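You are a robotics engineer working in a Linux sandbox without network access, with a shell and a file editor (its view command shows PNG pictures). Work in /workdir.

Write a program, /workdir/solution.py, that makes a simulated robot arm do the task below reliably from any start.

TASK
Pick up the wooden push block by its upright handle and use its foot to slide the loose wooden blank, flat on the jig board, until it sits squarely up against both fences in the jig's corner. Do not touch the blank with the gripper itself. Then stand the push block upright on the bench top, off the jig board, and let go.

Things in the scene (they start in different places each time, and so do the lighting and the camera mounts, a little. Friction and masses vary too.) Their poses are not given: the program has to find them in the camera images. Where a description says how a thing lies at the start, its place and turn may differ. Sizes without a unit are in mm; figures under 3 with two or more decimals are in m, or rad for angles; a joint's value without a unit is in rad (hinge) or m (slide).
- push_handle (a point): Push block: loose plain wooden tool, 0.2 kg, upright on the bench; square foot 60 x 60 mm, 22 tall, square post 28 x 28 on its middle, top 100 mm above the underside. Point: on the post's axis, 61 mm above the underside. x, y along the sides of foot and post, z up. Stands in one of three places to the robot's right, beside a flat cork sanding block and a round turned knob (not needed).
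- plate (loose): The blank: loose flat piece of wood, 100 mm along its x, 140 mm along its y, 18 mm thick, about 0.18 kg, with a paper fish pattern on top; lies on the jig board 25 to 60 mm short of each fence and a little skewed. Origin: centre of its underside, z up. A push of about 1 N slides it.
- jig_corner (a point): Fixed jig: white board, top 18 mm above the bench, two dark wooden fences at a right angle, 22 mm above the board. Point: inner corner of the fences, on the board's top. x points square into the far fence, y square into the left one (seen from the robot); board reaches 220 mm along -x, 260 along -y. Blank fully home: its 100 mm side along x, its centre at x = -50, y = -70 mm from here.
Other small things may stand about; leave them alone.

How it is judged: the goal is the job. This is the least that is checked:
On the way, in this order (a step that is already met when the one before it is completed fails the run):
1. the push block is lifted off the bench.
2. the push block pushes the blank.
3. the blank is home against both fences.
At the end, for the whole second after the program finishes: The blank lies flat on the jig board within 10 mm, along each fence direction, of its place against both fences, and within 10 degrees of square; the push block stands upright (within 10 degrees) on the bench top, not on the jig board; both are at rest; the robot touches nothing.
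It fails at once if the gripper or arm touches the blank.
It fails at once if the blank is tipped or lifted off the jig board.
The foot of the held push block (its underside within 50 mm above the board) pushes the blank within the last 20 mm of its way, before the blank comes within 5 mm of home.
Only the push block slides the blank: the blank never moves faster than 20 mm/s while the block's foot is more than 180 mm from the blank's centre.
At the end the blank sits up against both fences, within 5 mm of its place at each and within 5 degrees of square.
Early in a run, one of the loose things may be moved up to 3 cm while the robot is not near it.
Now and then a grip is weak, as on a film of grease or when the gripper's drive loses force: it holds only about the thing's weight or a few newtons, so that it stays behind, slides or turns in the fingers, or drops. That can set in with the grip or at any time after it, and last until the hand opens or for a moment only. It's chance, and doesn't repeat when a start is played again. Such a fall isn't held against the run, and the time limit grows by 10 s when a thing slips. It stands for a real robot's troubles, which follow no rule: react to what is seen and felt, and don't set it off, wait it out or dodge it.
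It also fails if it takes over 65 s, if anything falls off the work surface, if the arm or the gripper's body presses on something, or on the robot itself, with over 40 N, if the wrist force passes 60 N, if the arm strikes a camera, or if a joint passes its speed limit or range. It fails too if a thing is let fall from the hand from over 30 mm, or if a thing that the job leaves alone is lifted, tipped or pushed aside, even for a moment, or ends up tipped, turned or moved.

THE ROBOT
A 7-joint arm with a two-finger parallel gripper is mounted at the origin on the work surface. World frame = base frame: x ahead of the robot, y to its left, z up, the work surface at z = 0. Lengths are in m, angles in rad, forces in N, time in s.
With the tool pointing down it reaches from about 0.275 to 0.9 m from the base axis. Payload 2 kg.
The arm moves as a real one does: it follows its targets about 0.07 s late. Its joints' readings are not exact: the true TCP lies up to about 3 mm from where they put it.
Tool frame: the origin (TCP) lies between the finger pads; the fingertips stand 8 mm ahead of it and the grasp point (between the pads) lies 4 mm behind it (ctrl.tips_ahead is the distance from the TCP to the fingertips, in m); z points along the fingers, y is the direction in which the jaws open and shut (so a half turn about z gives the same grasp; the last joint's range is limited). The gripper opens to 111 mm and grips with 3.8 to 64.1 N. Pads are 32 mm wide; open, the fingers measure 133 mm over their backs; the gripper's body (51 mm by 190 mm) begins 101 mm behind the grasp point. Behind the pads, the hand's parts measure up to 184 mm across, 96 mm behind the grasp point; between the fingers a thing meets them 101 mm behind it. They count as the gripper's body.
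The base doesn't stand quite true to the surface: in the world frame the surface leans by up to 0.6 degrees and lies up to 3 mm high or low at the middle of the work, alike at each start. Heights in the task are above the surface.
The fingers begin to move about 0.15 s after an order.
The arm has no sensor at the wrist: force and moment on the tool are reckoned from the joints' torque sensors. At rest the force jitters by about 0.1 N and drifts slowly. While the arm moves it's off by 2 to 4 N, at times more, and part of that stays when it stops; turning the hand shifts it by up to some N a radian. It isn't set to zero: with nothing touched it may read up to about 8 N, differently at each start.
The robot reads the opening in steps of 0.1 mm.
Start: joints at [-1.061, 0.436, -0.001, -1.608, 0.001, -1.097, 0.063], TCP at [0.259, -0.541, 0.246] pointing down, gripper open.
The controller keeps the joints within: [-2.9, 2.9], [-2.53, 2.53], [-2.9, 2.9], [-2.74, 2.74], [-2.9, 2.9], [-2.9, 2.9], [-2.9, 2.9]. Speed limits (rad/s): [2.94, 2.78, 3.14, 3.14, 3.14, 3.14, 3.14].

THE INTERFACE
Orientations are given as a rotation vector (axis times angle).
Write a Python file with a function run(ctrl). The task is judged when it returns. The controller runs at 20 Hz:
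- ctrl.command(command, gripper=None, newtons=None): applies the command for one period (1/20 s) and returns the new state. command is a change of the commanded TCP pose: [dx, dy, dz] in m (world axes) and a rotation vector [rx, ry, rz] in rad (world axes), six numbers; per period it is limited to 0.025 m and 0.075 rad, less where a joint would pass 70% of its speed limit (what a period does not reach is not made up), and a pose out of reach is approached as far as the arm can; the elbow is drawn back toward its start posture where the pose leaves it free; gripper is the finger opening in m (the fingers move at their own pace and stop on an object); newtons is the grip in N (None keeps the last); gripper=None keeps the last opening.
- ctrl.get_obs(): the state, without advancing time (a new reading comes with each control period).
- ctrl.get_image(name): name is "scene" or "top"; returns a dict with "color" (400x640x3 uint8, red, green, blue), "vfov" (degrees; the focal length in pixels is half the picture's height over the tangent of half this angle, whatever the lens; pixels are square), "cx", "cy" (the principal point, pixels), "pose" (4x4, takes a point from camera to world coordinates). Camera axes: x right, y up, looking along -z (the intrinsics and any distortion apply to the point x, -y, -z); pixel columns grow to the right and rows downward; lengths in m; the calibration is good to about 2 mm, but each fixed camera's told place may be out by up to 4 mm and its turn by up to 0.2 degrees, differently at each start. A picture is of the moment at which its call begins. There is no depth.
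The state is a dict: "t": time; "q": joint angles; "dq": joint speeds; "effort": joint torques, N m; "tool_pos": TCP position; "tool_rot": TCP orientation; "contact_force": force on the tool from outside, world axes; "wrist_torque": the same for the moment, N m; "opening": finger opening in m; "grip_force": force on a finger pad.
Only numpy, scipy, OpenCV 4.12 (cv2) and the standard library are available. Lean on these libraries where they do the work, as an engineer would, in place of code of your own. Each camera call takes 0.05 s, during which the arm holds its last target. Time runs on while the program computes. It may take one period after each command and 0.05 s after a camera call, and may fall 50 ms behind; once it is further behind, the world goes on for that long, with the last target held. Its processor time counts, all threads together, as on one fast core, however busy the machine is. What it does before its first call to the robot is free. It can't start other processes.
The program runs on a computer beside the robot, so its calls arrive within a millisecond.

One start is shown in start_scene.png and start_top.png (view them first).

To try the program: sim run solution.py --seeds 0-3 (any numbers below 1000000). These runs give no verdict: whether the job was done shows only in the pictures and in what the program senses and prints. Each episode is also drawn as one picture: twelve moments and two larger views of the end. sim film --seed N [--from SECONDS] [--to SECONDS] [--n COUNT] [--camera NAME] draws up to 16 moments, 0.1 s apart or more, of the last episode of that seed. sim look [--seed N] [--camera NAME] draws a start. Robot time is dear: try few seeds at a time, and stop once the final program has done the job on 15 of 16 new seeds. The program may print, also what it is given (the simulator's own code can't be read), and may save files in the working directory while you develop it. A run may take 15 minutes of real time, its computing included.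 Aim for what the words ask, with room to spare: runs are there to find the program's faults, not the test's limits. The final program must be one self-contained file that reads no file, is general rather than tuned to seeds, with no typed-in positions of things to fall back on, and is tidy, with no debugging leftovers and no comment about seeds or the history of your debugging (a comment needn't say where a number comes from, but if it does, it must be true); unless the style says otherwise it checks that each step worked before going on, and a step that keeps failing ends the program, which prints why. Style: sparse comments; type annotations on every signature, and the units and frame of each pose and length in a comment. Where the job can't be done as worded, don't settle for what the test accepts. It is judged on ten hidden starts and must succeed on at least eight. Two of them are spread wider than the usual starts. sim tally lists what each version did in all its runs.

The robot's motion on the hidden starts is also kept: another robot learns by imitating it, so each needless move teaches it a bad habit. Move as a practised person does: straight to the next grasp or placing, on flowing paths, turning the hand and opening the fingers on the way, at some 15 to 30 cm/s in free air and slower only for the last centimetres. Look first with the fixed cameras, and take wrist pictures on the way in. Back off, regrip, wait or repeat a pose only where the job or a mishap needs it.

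View /workdir/start_scene.png

View /workdir/start_top.png

```bash
cd /workdir; ls -la; sim --help; sim run --help; sim look --help; sim film --help; nproc; python3 -V
```

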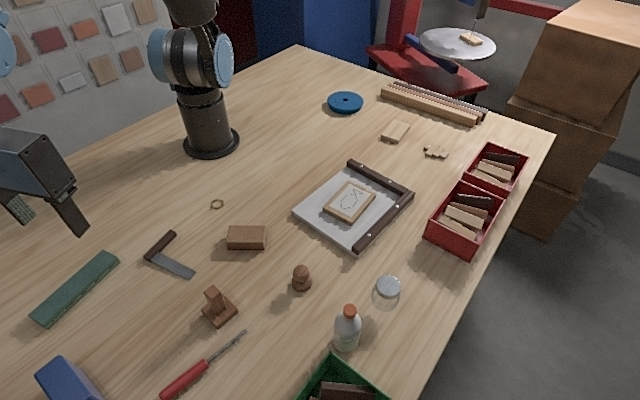

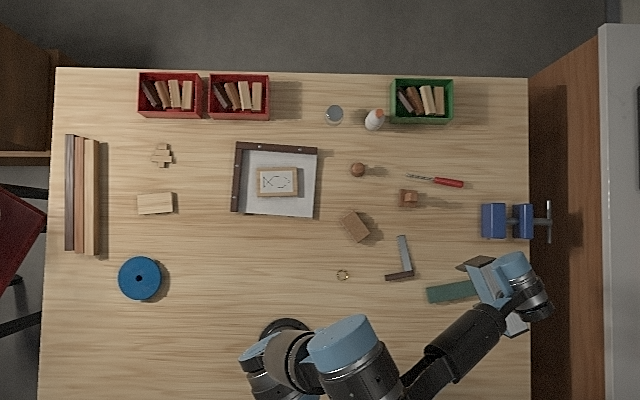

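```text
total 772
drwxr-xr-x  3 agent agent   4096 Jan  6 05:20 .
drwxr-xr-x 23 root  root    4096 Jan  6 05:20 ..
drwxr-xr-x  2 agent agent   4096 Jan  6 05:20 pics
-rw-r--r--  1 agent agent 389282 Jan  1  1970 start_scene.png
-rw-r--r--  1 agent agent 384800 Jan  1  1970 start_top.png
usage: sim [-h] {run,look,film,tally} ...

positional arguments:
  {run,look,film,tally}

options:
  -h, --help            show this help message and exit
usage: sim run [-h] [--seeds SEEDS] [--film] program

positional arguments:
  program

options:
  -h, --help     show this help message and exit
  --seeds SEEDS
  --film
usage: sim look [-h] [--seed SEED] [--camera CAMERA]

options:
  -h, --help       show this help message and exit
  --seed SEED
  --camera CAMERA
usage: sim film [-h] [--seed SEED] [--from START] [--to STOP] [--n N]
                [--camera CAMERA]

options:
  -h, --help       show this help message and exit
  --seed SEED
  --from START
  --to STOP
  --n N
  --camera CAMERA
4
Python 3.13.15
```

```bash
cd /workdir; mkdir -p data; cat > cap.py <<'E'
import numpy as np, pickle, os, time
def run(ctrl):
    o=ctrl.get_obs()
    d={'obs':o}
    for n in ('scene','top'):
        d[n]=ctrl.get_image(n)
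    d['scene2']=ctrl.get_image('scene'); d['top2']=ctrl.get_image('top')
    k=len(os.listdir('data'))
    fn='data/%d.pkl'%time.time_ns()
    pickle.dump(d,open(fn,'wb'))
    print(fn, o, ctrl.tips_ahead, [a for a in dir(ctrl) if a[0]!='_'])
    for n in ('scene','top'): print({k:v for k,v in d[n].items() if k!='color'})
E
time sim run cap.py --seeds 0-1; ls data pics; sim tally
```

```text
seed 0: ran (1.5 s)
  peaks (forces smoothed over 0.04 s; joint_speed as a share of its limit): {'wrist_N': 0.04, 'joint_speed': 0.0}
  printed:
    data/1799212872988675548.pkl {'t': 0.0, 'q': array([-1.06060586e+00,  4.36973764e-01, -1.12712989e-03, -1.60900017e+00,
            7.21047152e-04, -1.09711792e+00,  6.30051039e-02]), 'dq': array([-0.00085957, -0.00051446, -0.00107108, -0.00015428,  0.00086873,
            0.0016031 , -0.00034125]), 'effort': array([ -1.96816105, -42.35615614,  -4.01956429,  16.51442391,
            -1.63352521,   0.54050618,   0.12778022]), 'tool_pos': array([ 0.25857873, -0.54090383,  0.2457594 ]), 'tool_rot': array([-2.65685235e+00,  1.67490915e+00,  1.94279083e-03]), 'contact_force': array([ 2.18695564,  2.96394476, -4.88554604]), 'wrist_torque': array([ 0.46923698, -0.14543785,  0.12042989]), 'grip_force': 0.0, 'opening': 0.11114199999999999} 0.008 ['MotionError', 'command', 'get_image', 'get_obs', 'tips_ahead']
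    {'vfov': 59.56644050783701, 'cx': 320.1974627043847, 'cy': 201.80362544138606, 'pose': array([[ 0.78313275, -0.46972587,  0.40750547,  0.91589847],
           [ 0.62185316,  0.59294128, -0.51158508, -0.5561368 ],
           [-0.00132207,  0.65404759,  0.75645224,  0.8026141 ],
           [ 0.        ,  0.        ,  0.        ,  1.        ]])}
    {'vfov': 51.4644700256993, 'cx': 309.9483049594193, 'cy': 198.49129267219652, 'pose': array([[-0.00593825,  0.99783723, -0.06546445,  0.44128695],
           [-0.99995951, -0.00548273,  0.00713564, -0.06207438],
           [ 0.00676128,  0.06550417,  0.99782939,  1.43156958],
           [ 0.        ,  0.        ,  0.        ,  1.        ]])}
seed 1: ran (1.5 s)
  peaks (forces smoothed over 0.04 s; joint_speed as a share of its limit): {'wrist_N': 0.04, 'joint_speed': 0.0}
  printed:
    data/1799212872945303437.pkl {'t': 0.0, 'q': array([-1.06060248e+00,  4.36976860e-01, -1.13184097e-03, -1.60900353e+00,
            7.22001428e-04, -1.09710899e+00,  6.29984268e-02]), 'dq': array([-7.18683562e-04, -1.56675591e-04,  7.67001347e-04,  6.79168926e-04,
            9.89664314e-04,  8.71810466e-04, -6.52411358e-05]), 'effort': array([ 1.04727342e+00, -4.05777563e+01, -1.64535195e+00,  1.32492172e+01,
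           -4.86829539e-01, -4.48033187e-01, -3.12865316e-02]), 'tool_pos': array([ 0.25857873, -0.54090458,  0.24575649]), 'tool_rot': array([-2.65685868e+00,  1.67490322e+00,  1.94023407e-03]), 'contact_force': array([ 0.09896967, -3.70927886, -1.28364625]), 'wrist_torque': array([ 0.01424283,  0.00531158, -0.0328555 ]), 'grip_force': 0.0, 'opening': 0.11114199999999999} 0.008 ['MotionError', 'command', 'get_image', 'get_obs', 'tips_ahead']
    {'vfov': 59.56644050783701, 'cx': 320.1974627043847, 'cy': 201.80362544138606, 'pose': array([[ 0.79573593, -0.44244667,  0.41357621,  0.91786074],
           [ 0.6056299 ,  0.57668786, -0.54830971, -0.57831963],
           [ 0.00409343,  0.68678385,  0.72685018,  0.76626895],
           [ 0.        ,  0.        ,  0.        ,  1.        ]])}
    {'vfov': 51.4644700256993, 'cx': 309.9483049594193, 'cy': 198.49129267219652, 'pose': array([[-0.02022495,  0.99709067, -0.07349255,  0.42623331],
           [-0.99978942, -0.01991476,  0.00495114, -0.05214196],
           [ 0.00347315,  0.07357721,  0.99728348,  1.45415274],
           [ 0.        ,  0.        ,  0.        ,  1.        ]])}
2 run
data:
1799212872945303437.pkl
1799212872988675548.pkl

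pics:
version 1, cap.py: 2 runs, on seeds 0-1; peak wrist force 0 N, highest fall 0 mm, largest shift of a thing to be left alone 0 mm
The program as it stands hasn't run.

real	0m2.387s
user	0m0.020s
sys	0m0.004s
```

```bash
cd /workdir; mv data/1799212872988675548.pkl data/s0.pkl; mv data/1799212872945303437.pkl data/s1.pkl
sed -i 's/^    print(fn.*/    print(fn)/; /for n in (.scene.,.top.): print/d' cap.py
sim run cap.py --seeds 2-15 | awk '/^seed/{s=$2; sub(":","",s)} /data\//{system("mv "$1" data/s"s".pkl")}'; ls data
cat > mont.py <<'E'
import pickle,cv2,numpy as np
D=[pickle.load(open(f'data/s{i}.pkl','rb')) for i in range(16)]
for n,(x0,y0,x1,y1) in (('top',(190,90,490,290)),('scene',(140,130,480,370))):
  for h in range(2):
    t=[cv2.resize(d[n]['color'][y0:y1,x0:x1,::-1],None,fx=2,fy=2,interpolation=cv2.INTER_CUBIC) for d in D[h*8:h*8+8]]
    t.append(t[0]*0)
    cv2.imwrite(f'm_{n}{h}.png',np.vstack([np.hstack(t[i*3:i*3+3]) for i in range(3)]))
E
python3 mont.py
```

View /workdir/m_top0.png

View /workdir/m_scene0.png

View /workdir/m_top1.png

View /workdir/m_scene1.png

```text
s0.pkl
s1.pkl
s10.pkl
s11.pkl
s12.pkl
s13.pkl
s14.pkl
s15.pkl
s2.pkl
s3.pkl
s4.pkl
s5.pkl
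s6.pkl
s7.pkl
s8.pkl
s9.pkl
```

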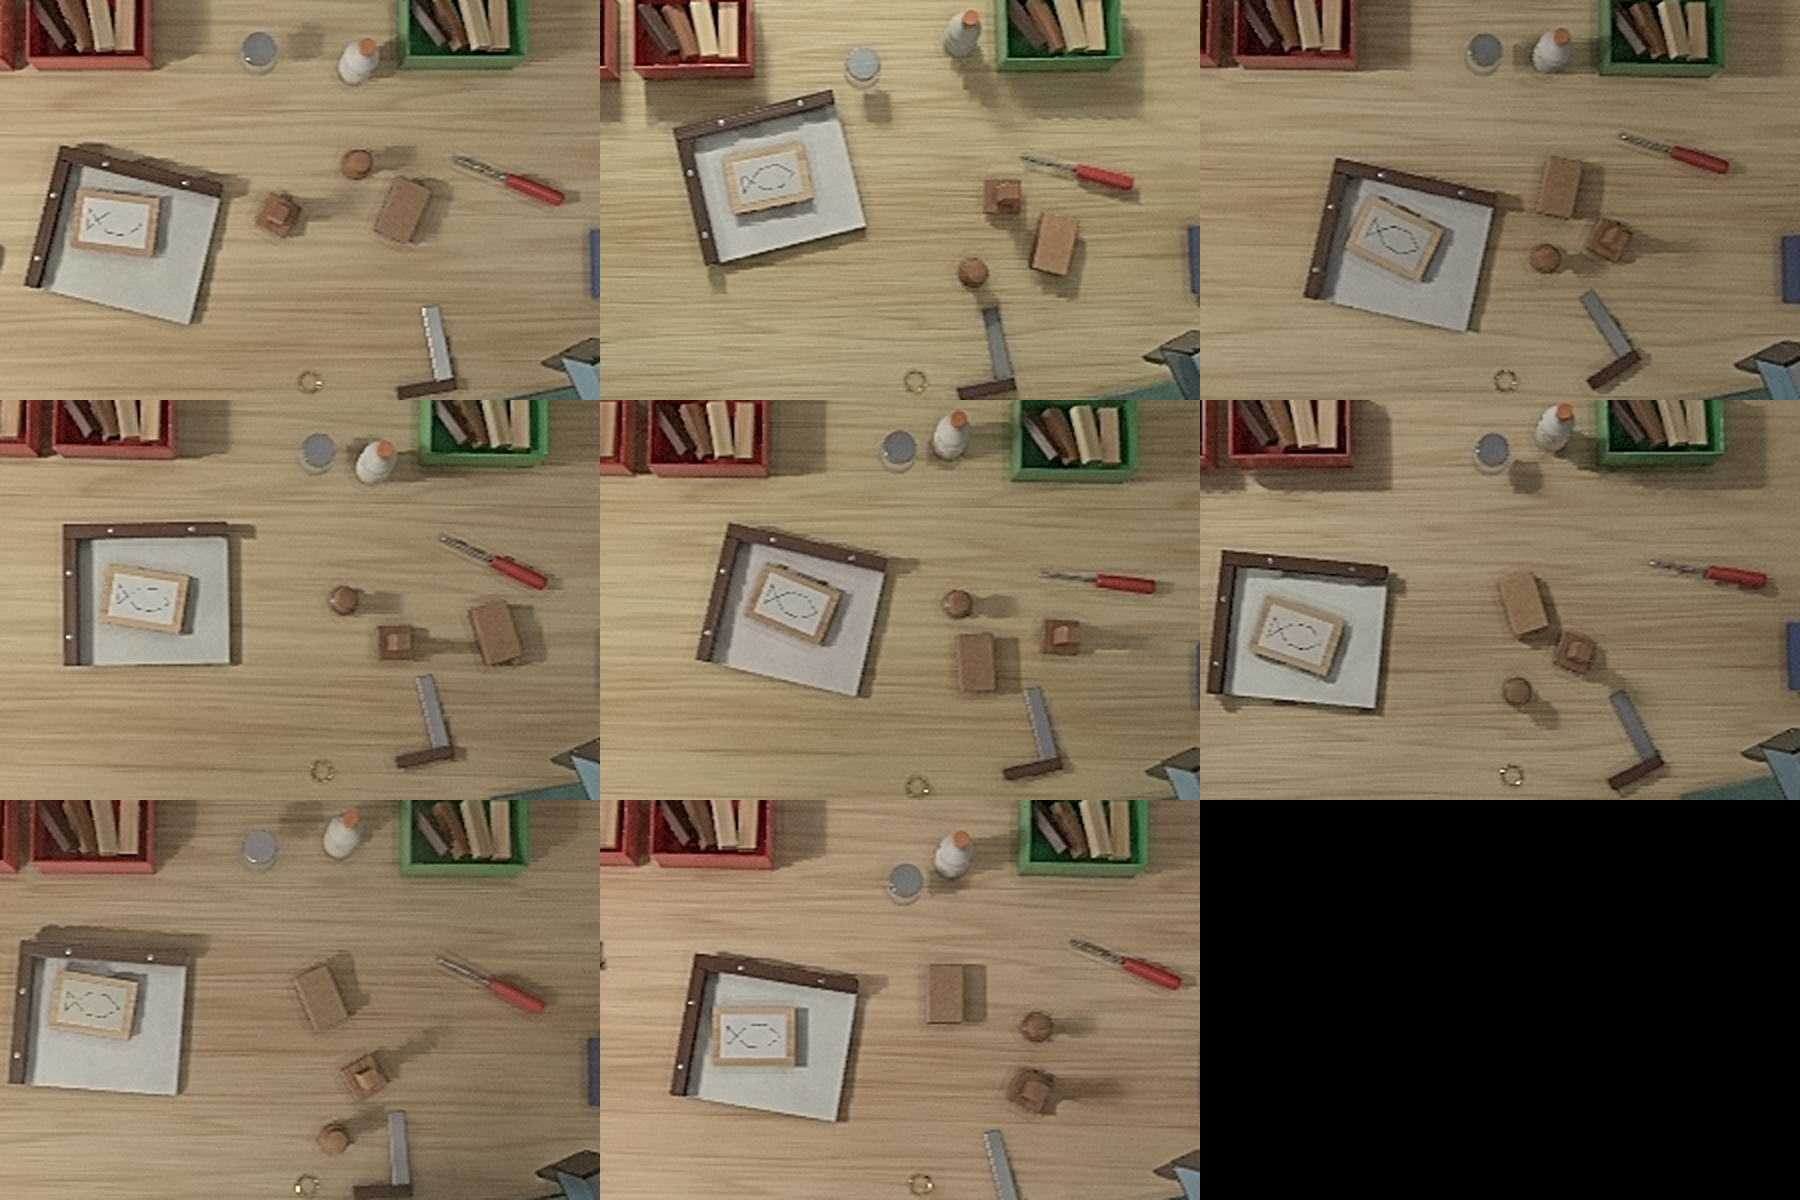

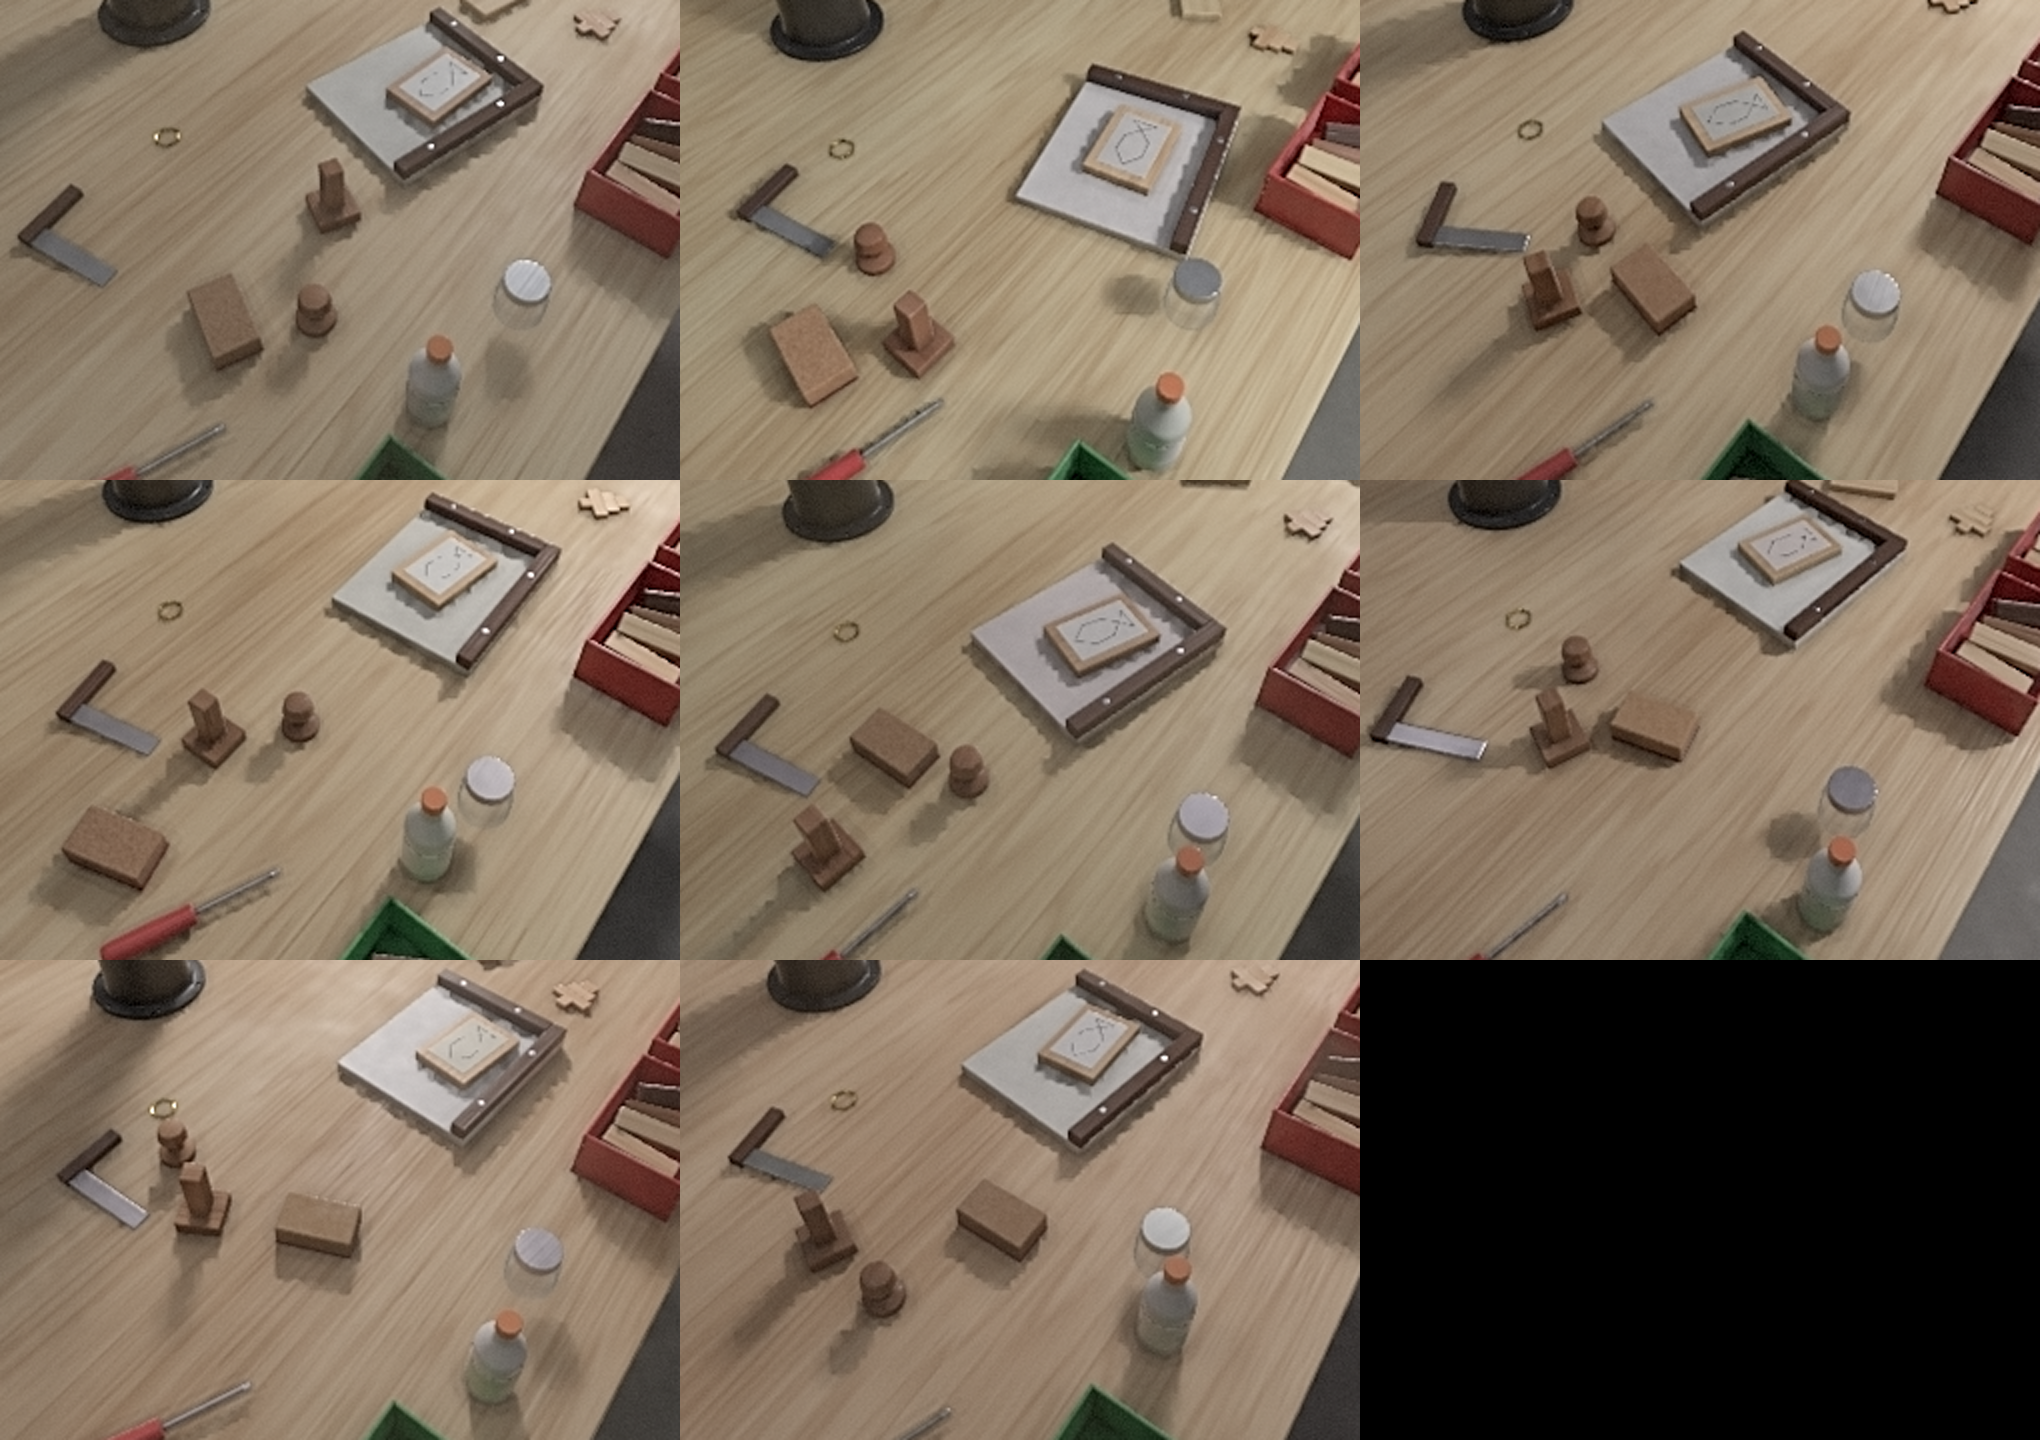

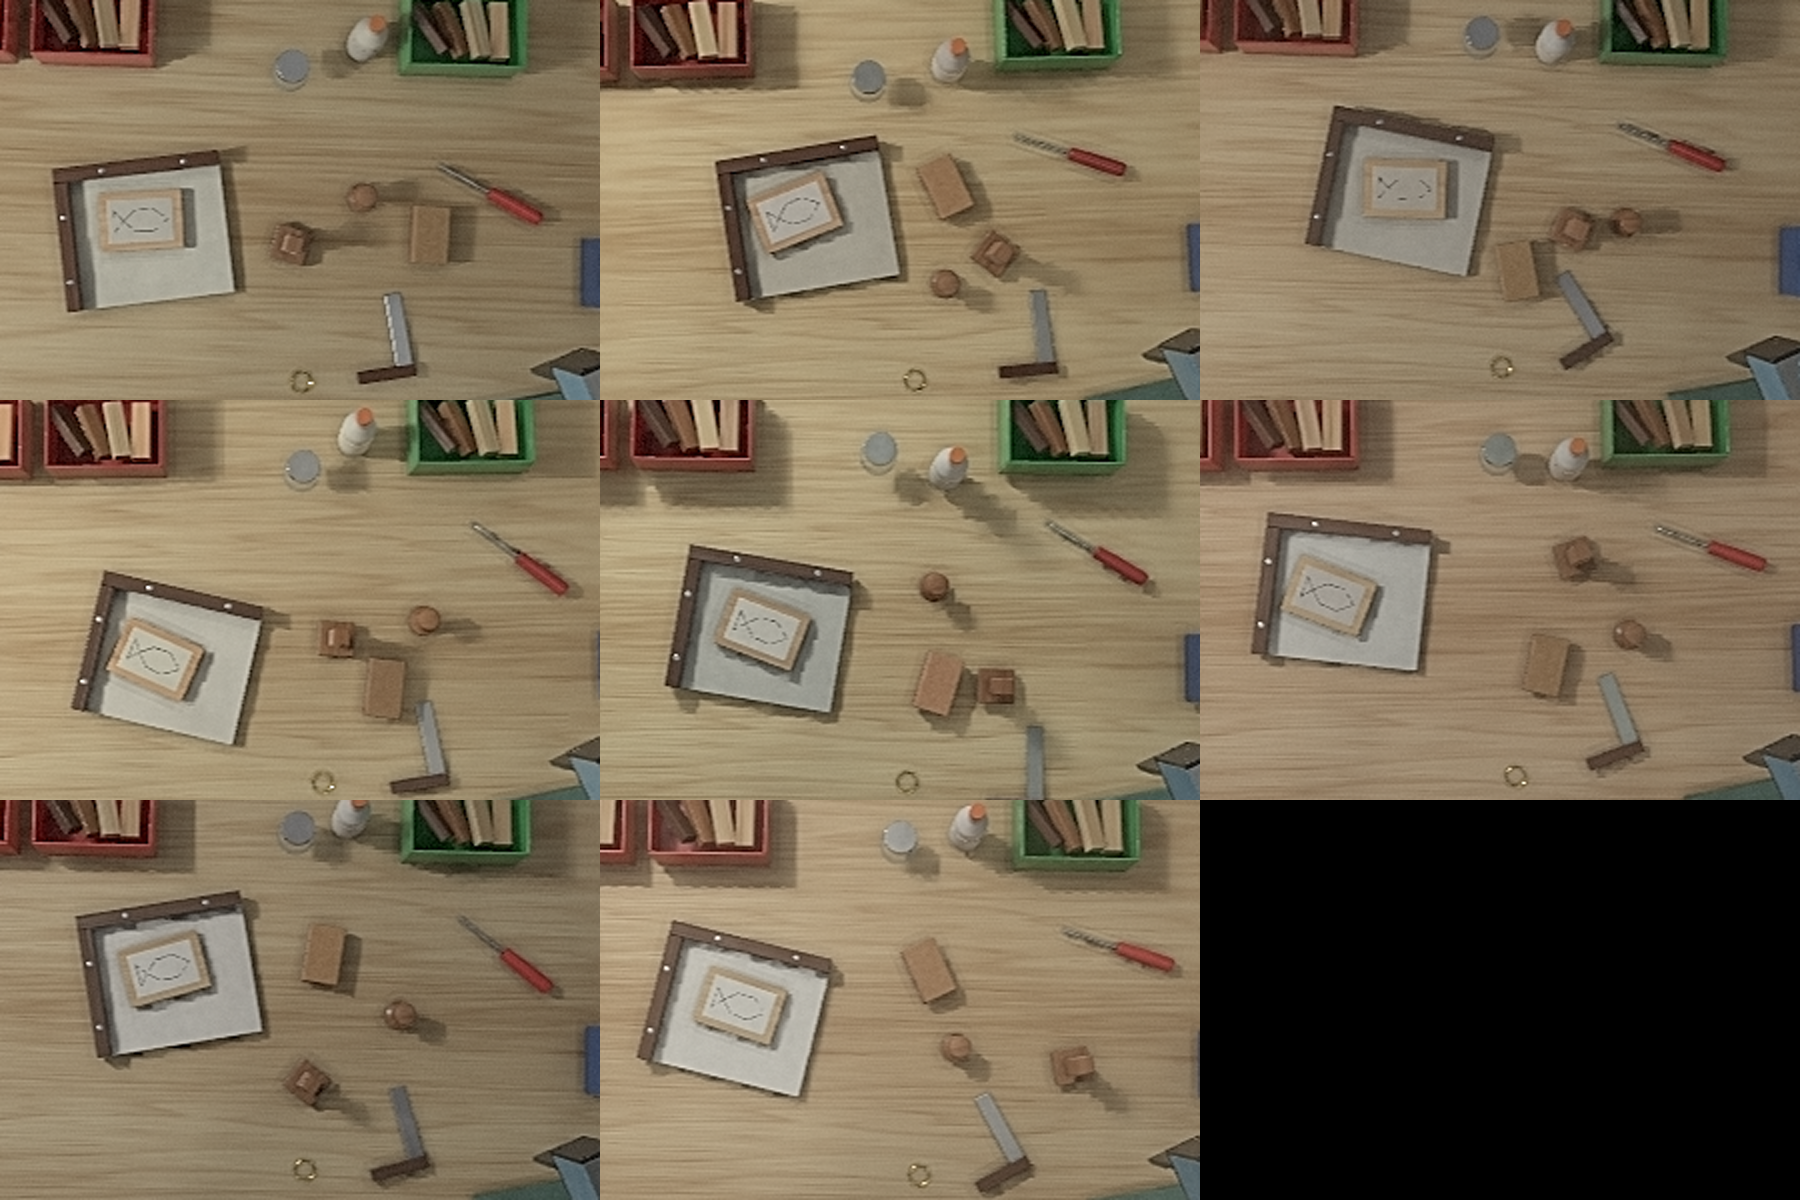

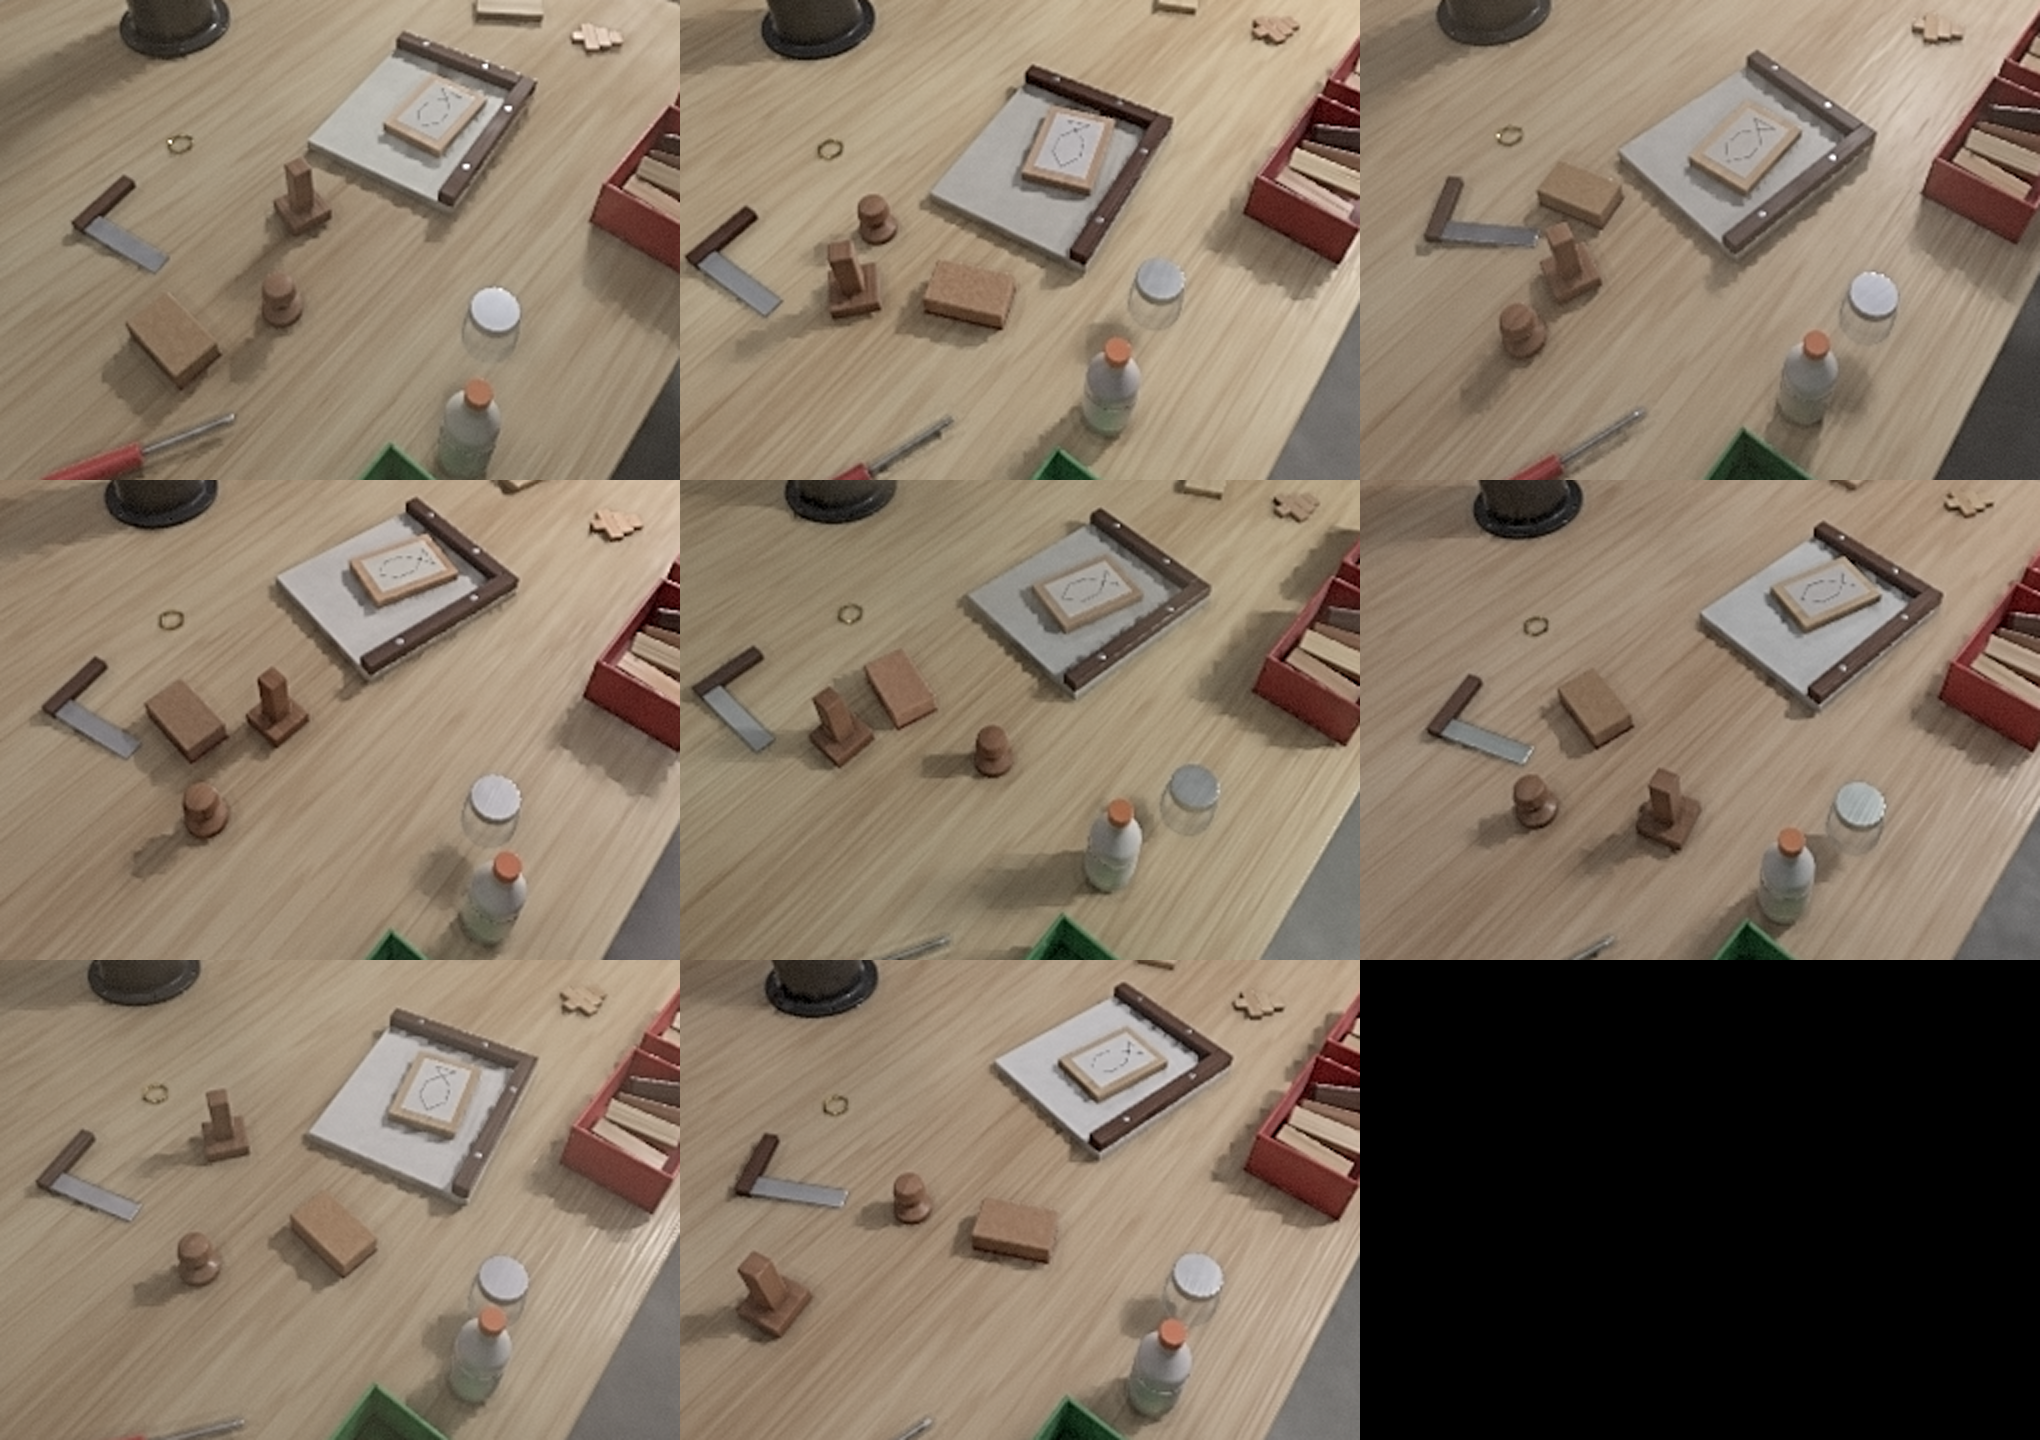

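```bash
cd /workdir; cat > chroma.py <<'E'
import pickle,cv2,numpy as np
rows=[]
for i in (0,6,7,12,13):
  d=pickle.load(open(f'data/s{i}.pkl','rb')); r=[]
  for n,(x0,y0,x1,y1) in (('top',(190,110,470,310)),('scene',(160,140,440,340))):
    im=d[n]['color'][y0:y1,x0:x1].astype(np.float32)
    L=np.log(cv2.GaussianBlur(im,(0,0),0.7)+4)
    a=L[...,0]-L[...,1]; b=L[...,1]-L[...,2]; g=L[...,1]
    print(i,n,np.median(a),np.median(b),np.median(g), (d[n]['color'].astype(float)-d[n+'2']['color']).std())
    r+= [np.clip(128+(a-np.median(a))*500,0,255),np.clip(128+(b-np.median(b))*400,0,255),np.clip(160+(g-np.median(g))*150,0,255)]
  rows.append(np.hstack(r))
cv2.imwrite('c.png',cv2.resize(np.vstack(rows).astype(np.uint8),None,fx=1.2,fy=1.2))
d=pickle.load(open(f'data/s6.pkl','rb'))
cv2.imwrite('z.png',np.hstack([cv2.resize(d['scene']['color'][170:270,180:330,::-1],None,fx=6,fy=6,interpolation=0),cv2.resize(d['top']['color'][150:250,190:340,::-1],None,fx=6,fy=6,interpolation=0)]))
E
python3 chroma.py
```

View /workdir/c.png

View /workdir/z.png

```text
0 top 0.12927938 0.24179459 4.9733725 3.7587472472511987
0 scene 0.10748172 0.16235518 4.8952184 3.1911019620399705
6 top 0.14300084 0.23380709 4.8545036 3.900071100195708
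6 scene 0.13947392 0.15974808 4.9536424 3.072021561431055
7 top 0.15549159 0.2182653 4.946785 3.9211396094198703
7 scene 0.1515336 0.16458178 4.894869 3.1861279604089705
12 top 0.10200167 0.25180817 4.963725 3.6638944876636077
12 scene 0.10315275 0.1983521 4.9177685 3.074223840872488
13 top 0.14364529 0.21226549 4.875752 3.9277954504510846
13 scene 0.13198256 0.15449572 4.91228 3.316647949204529
```

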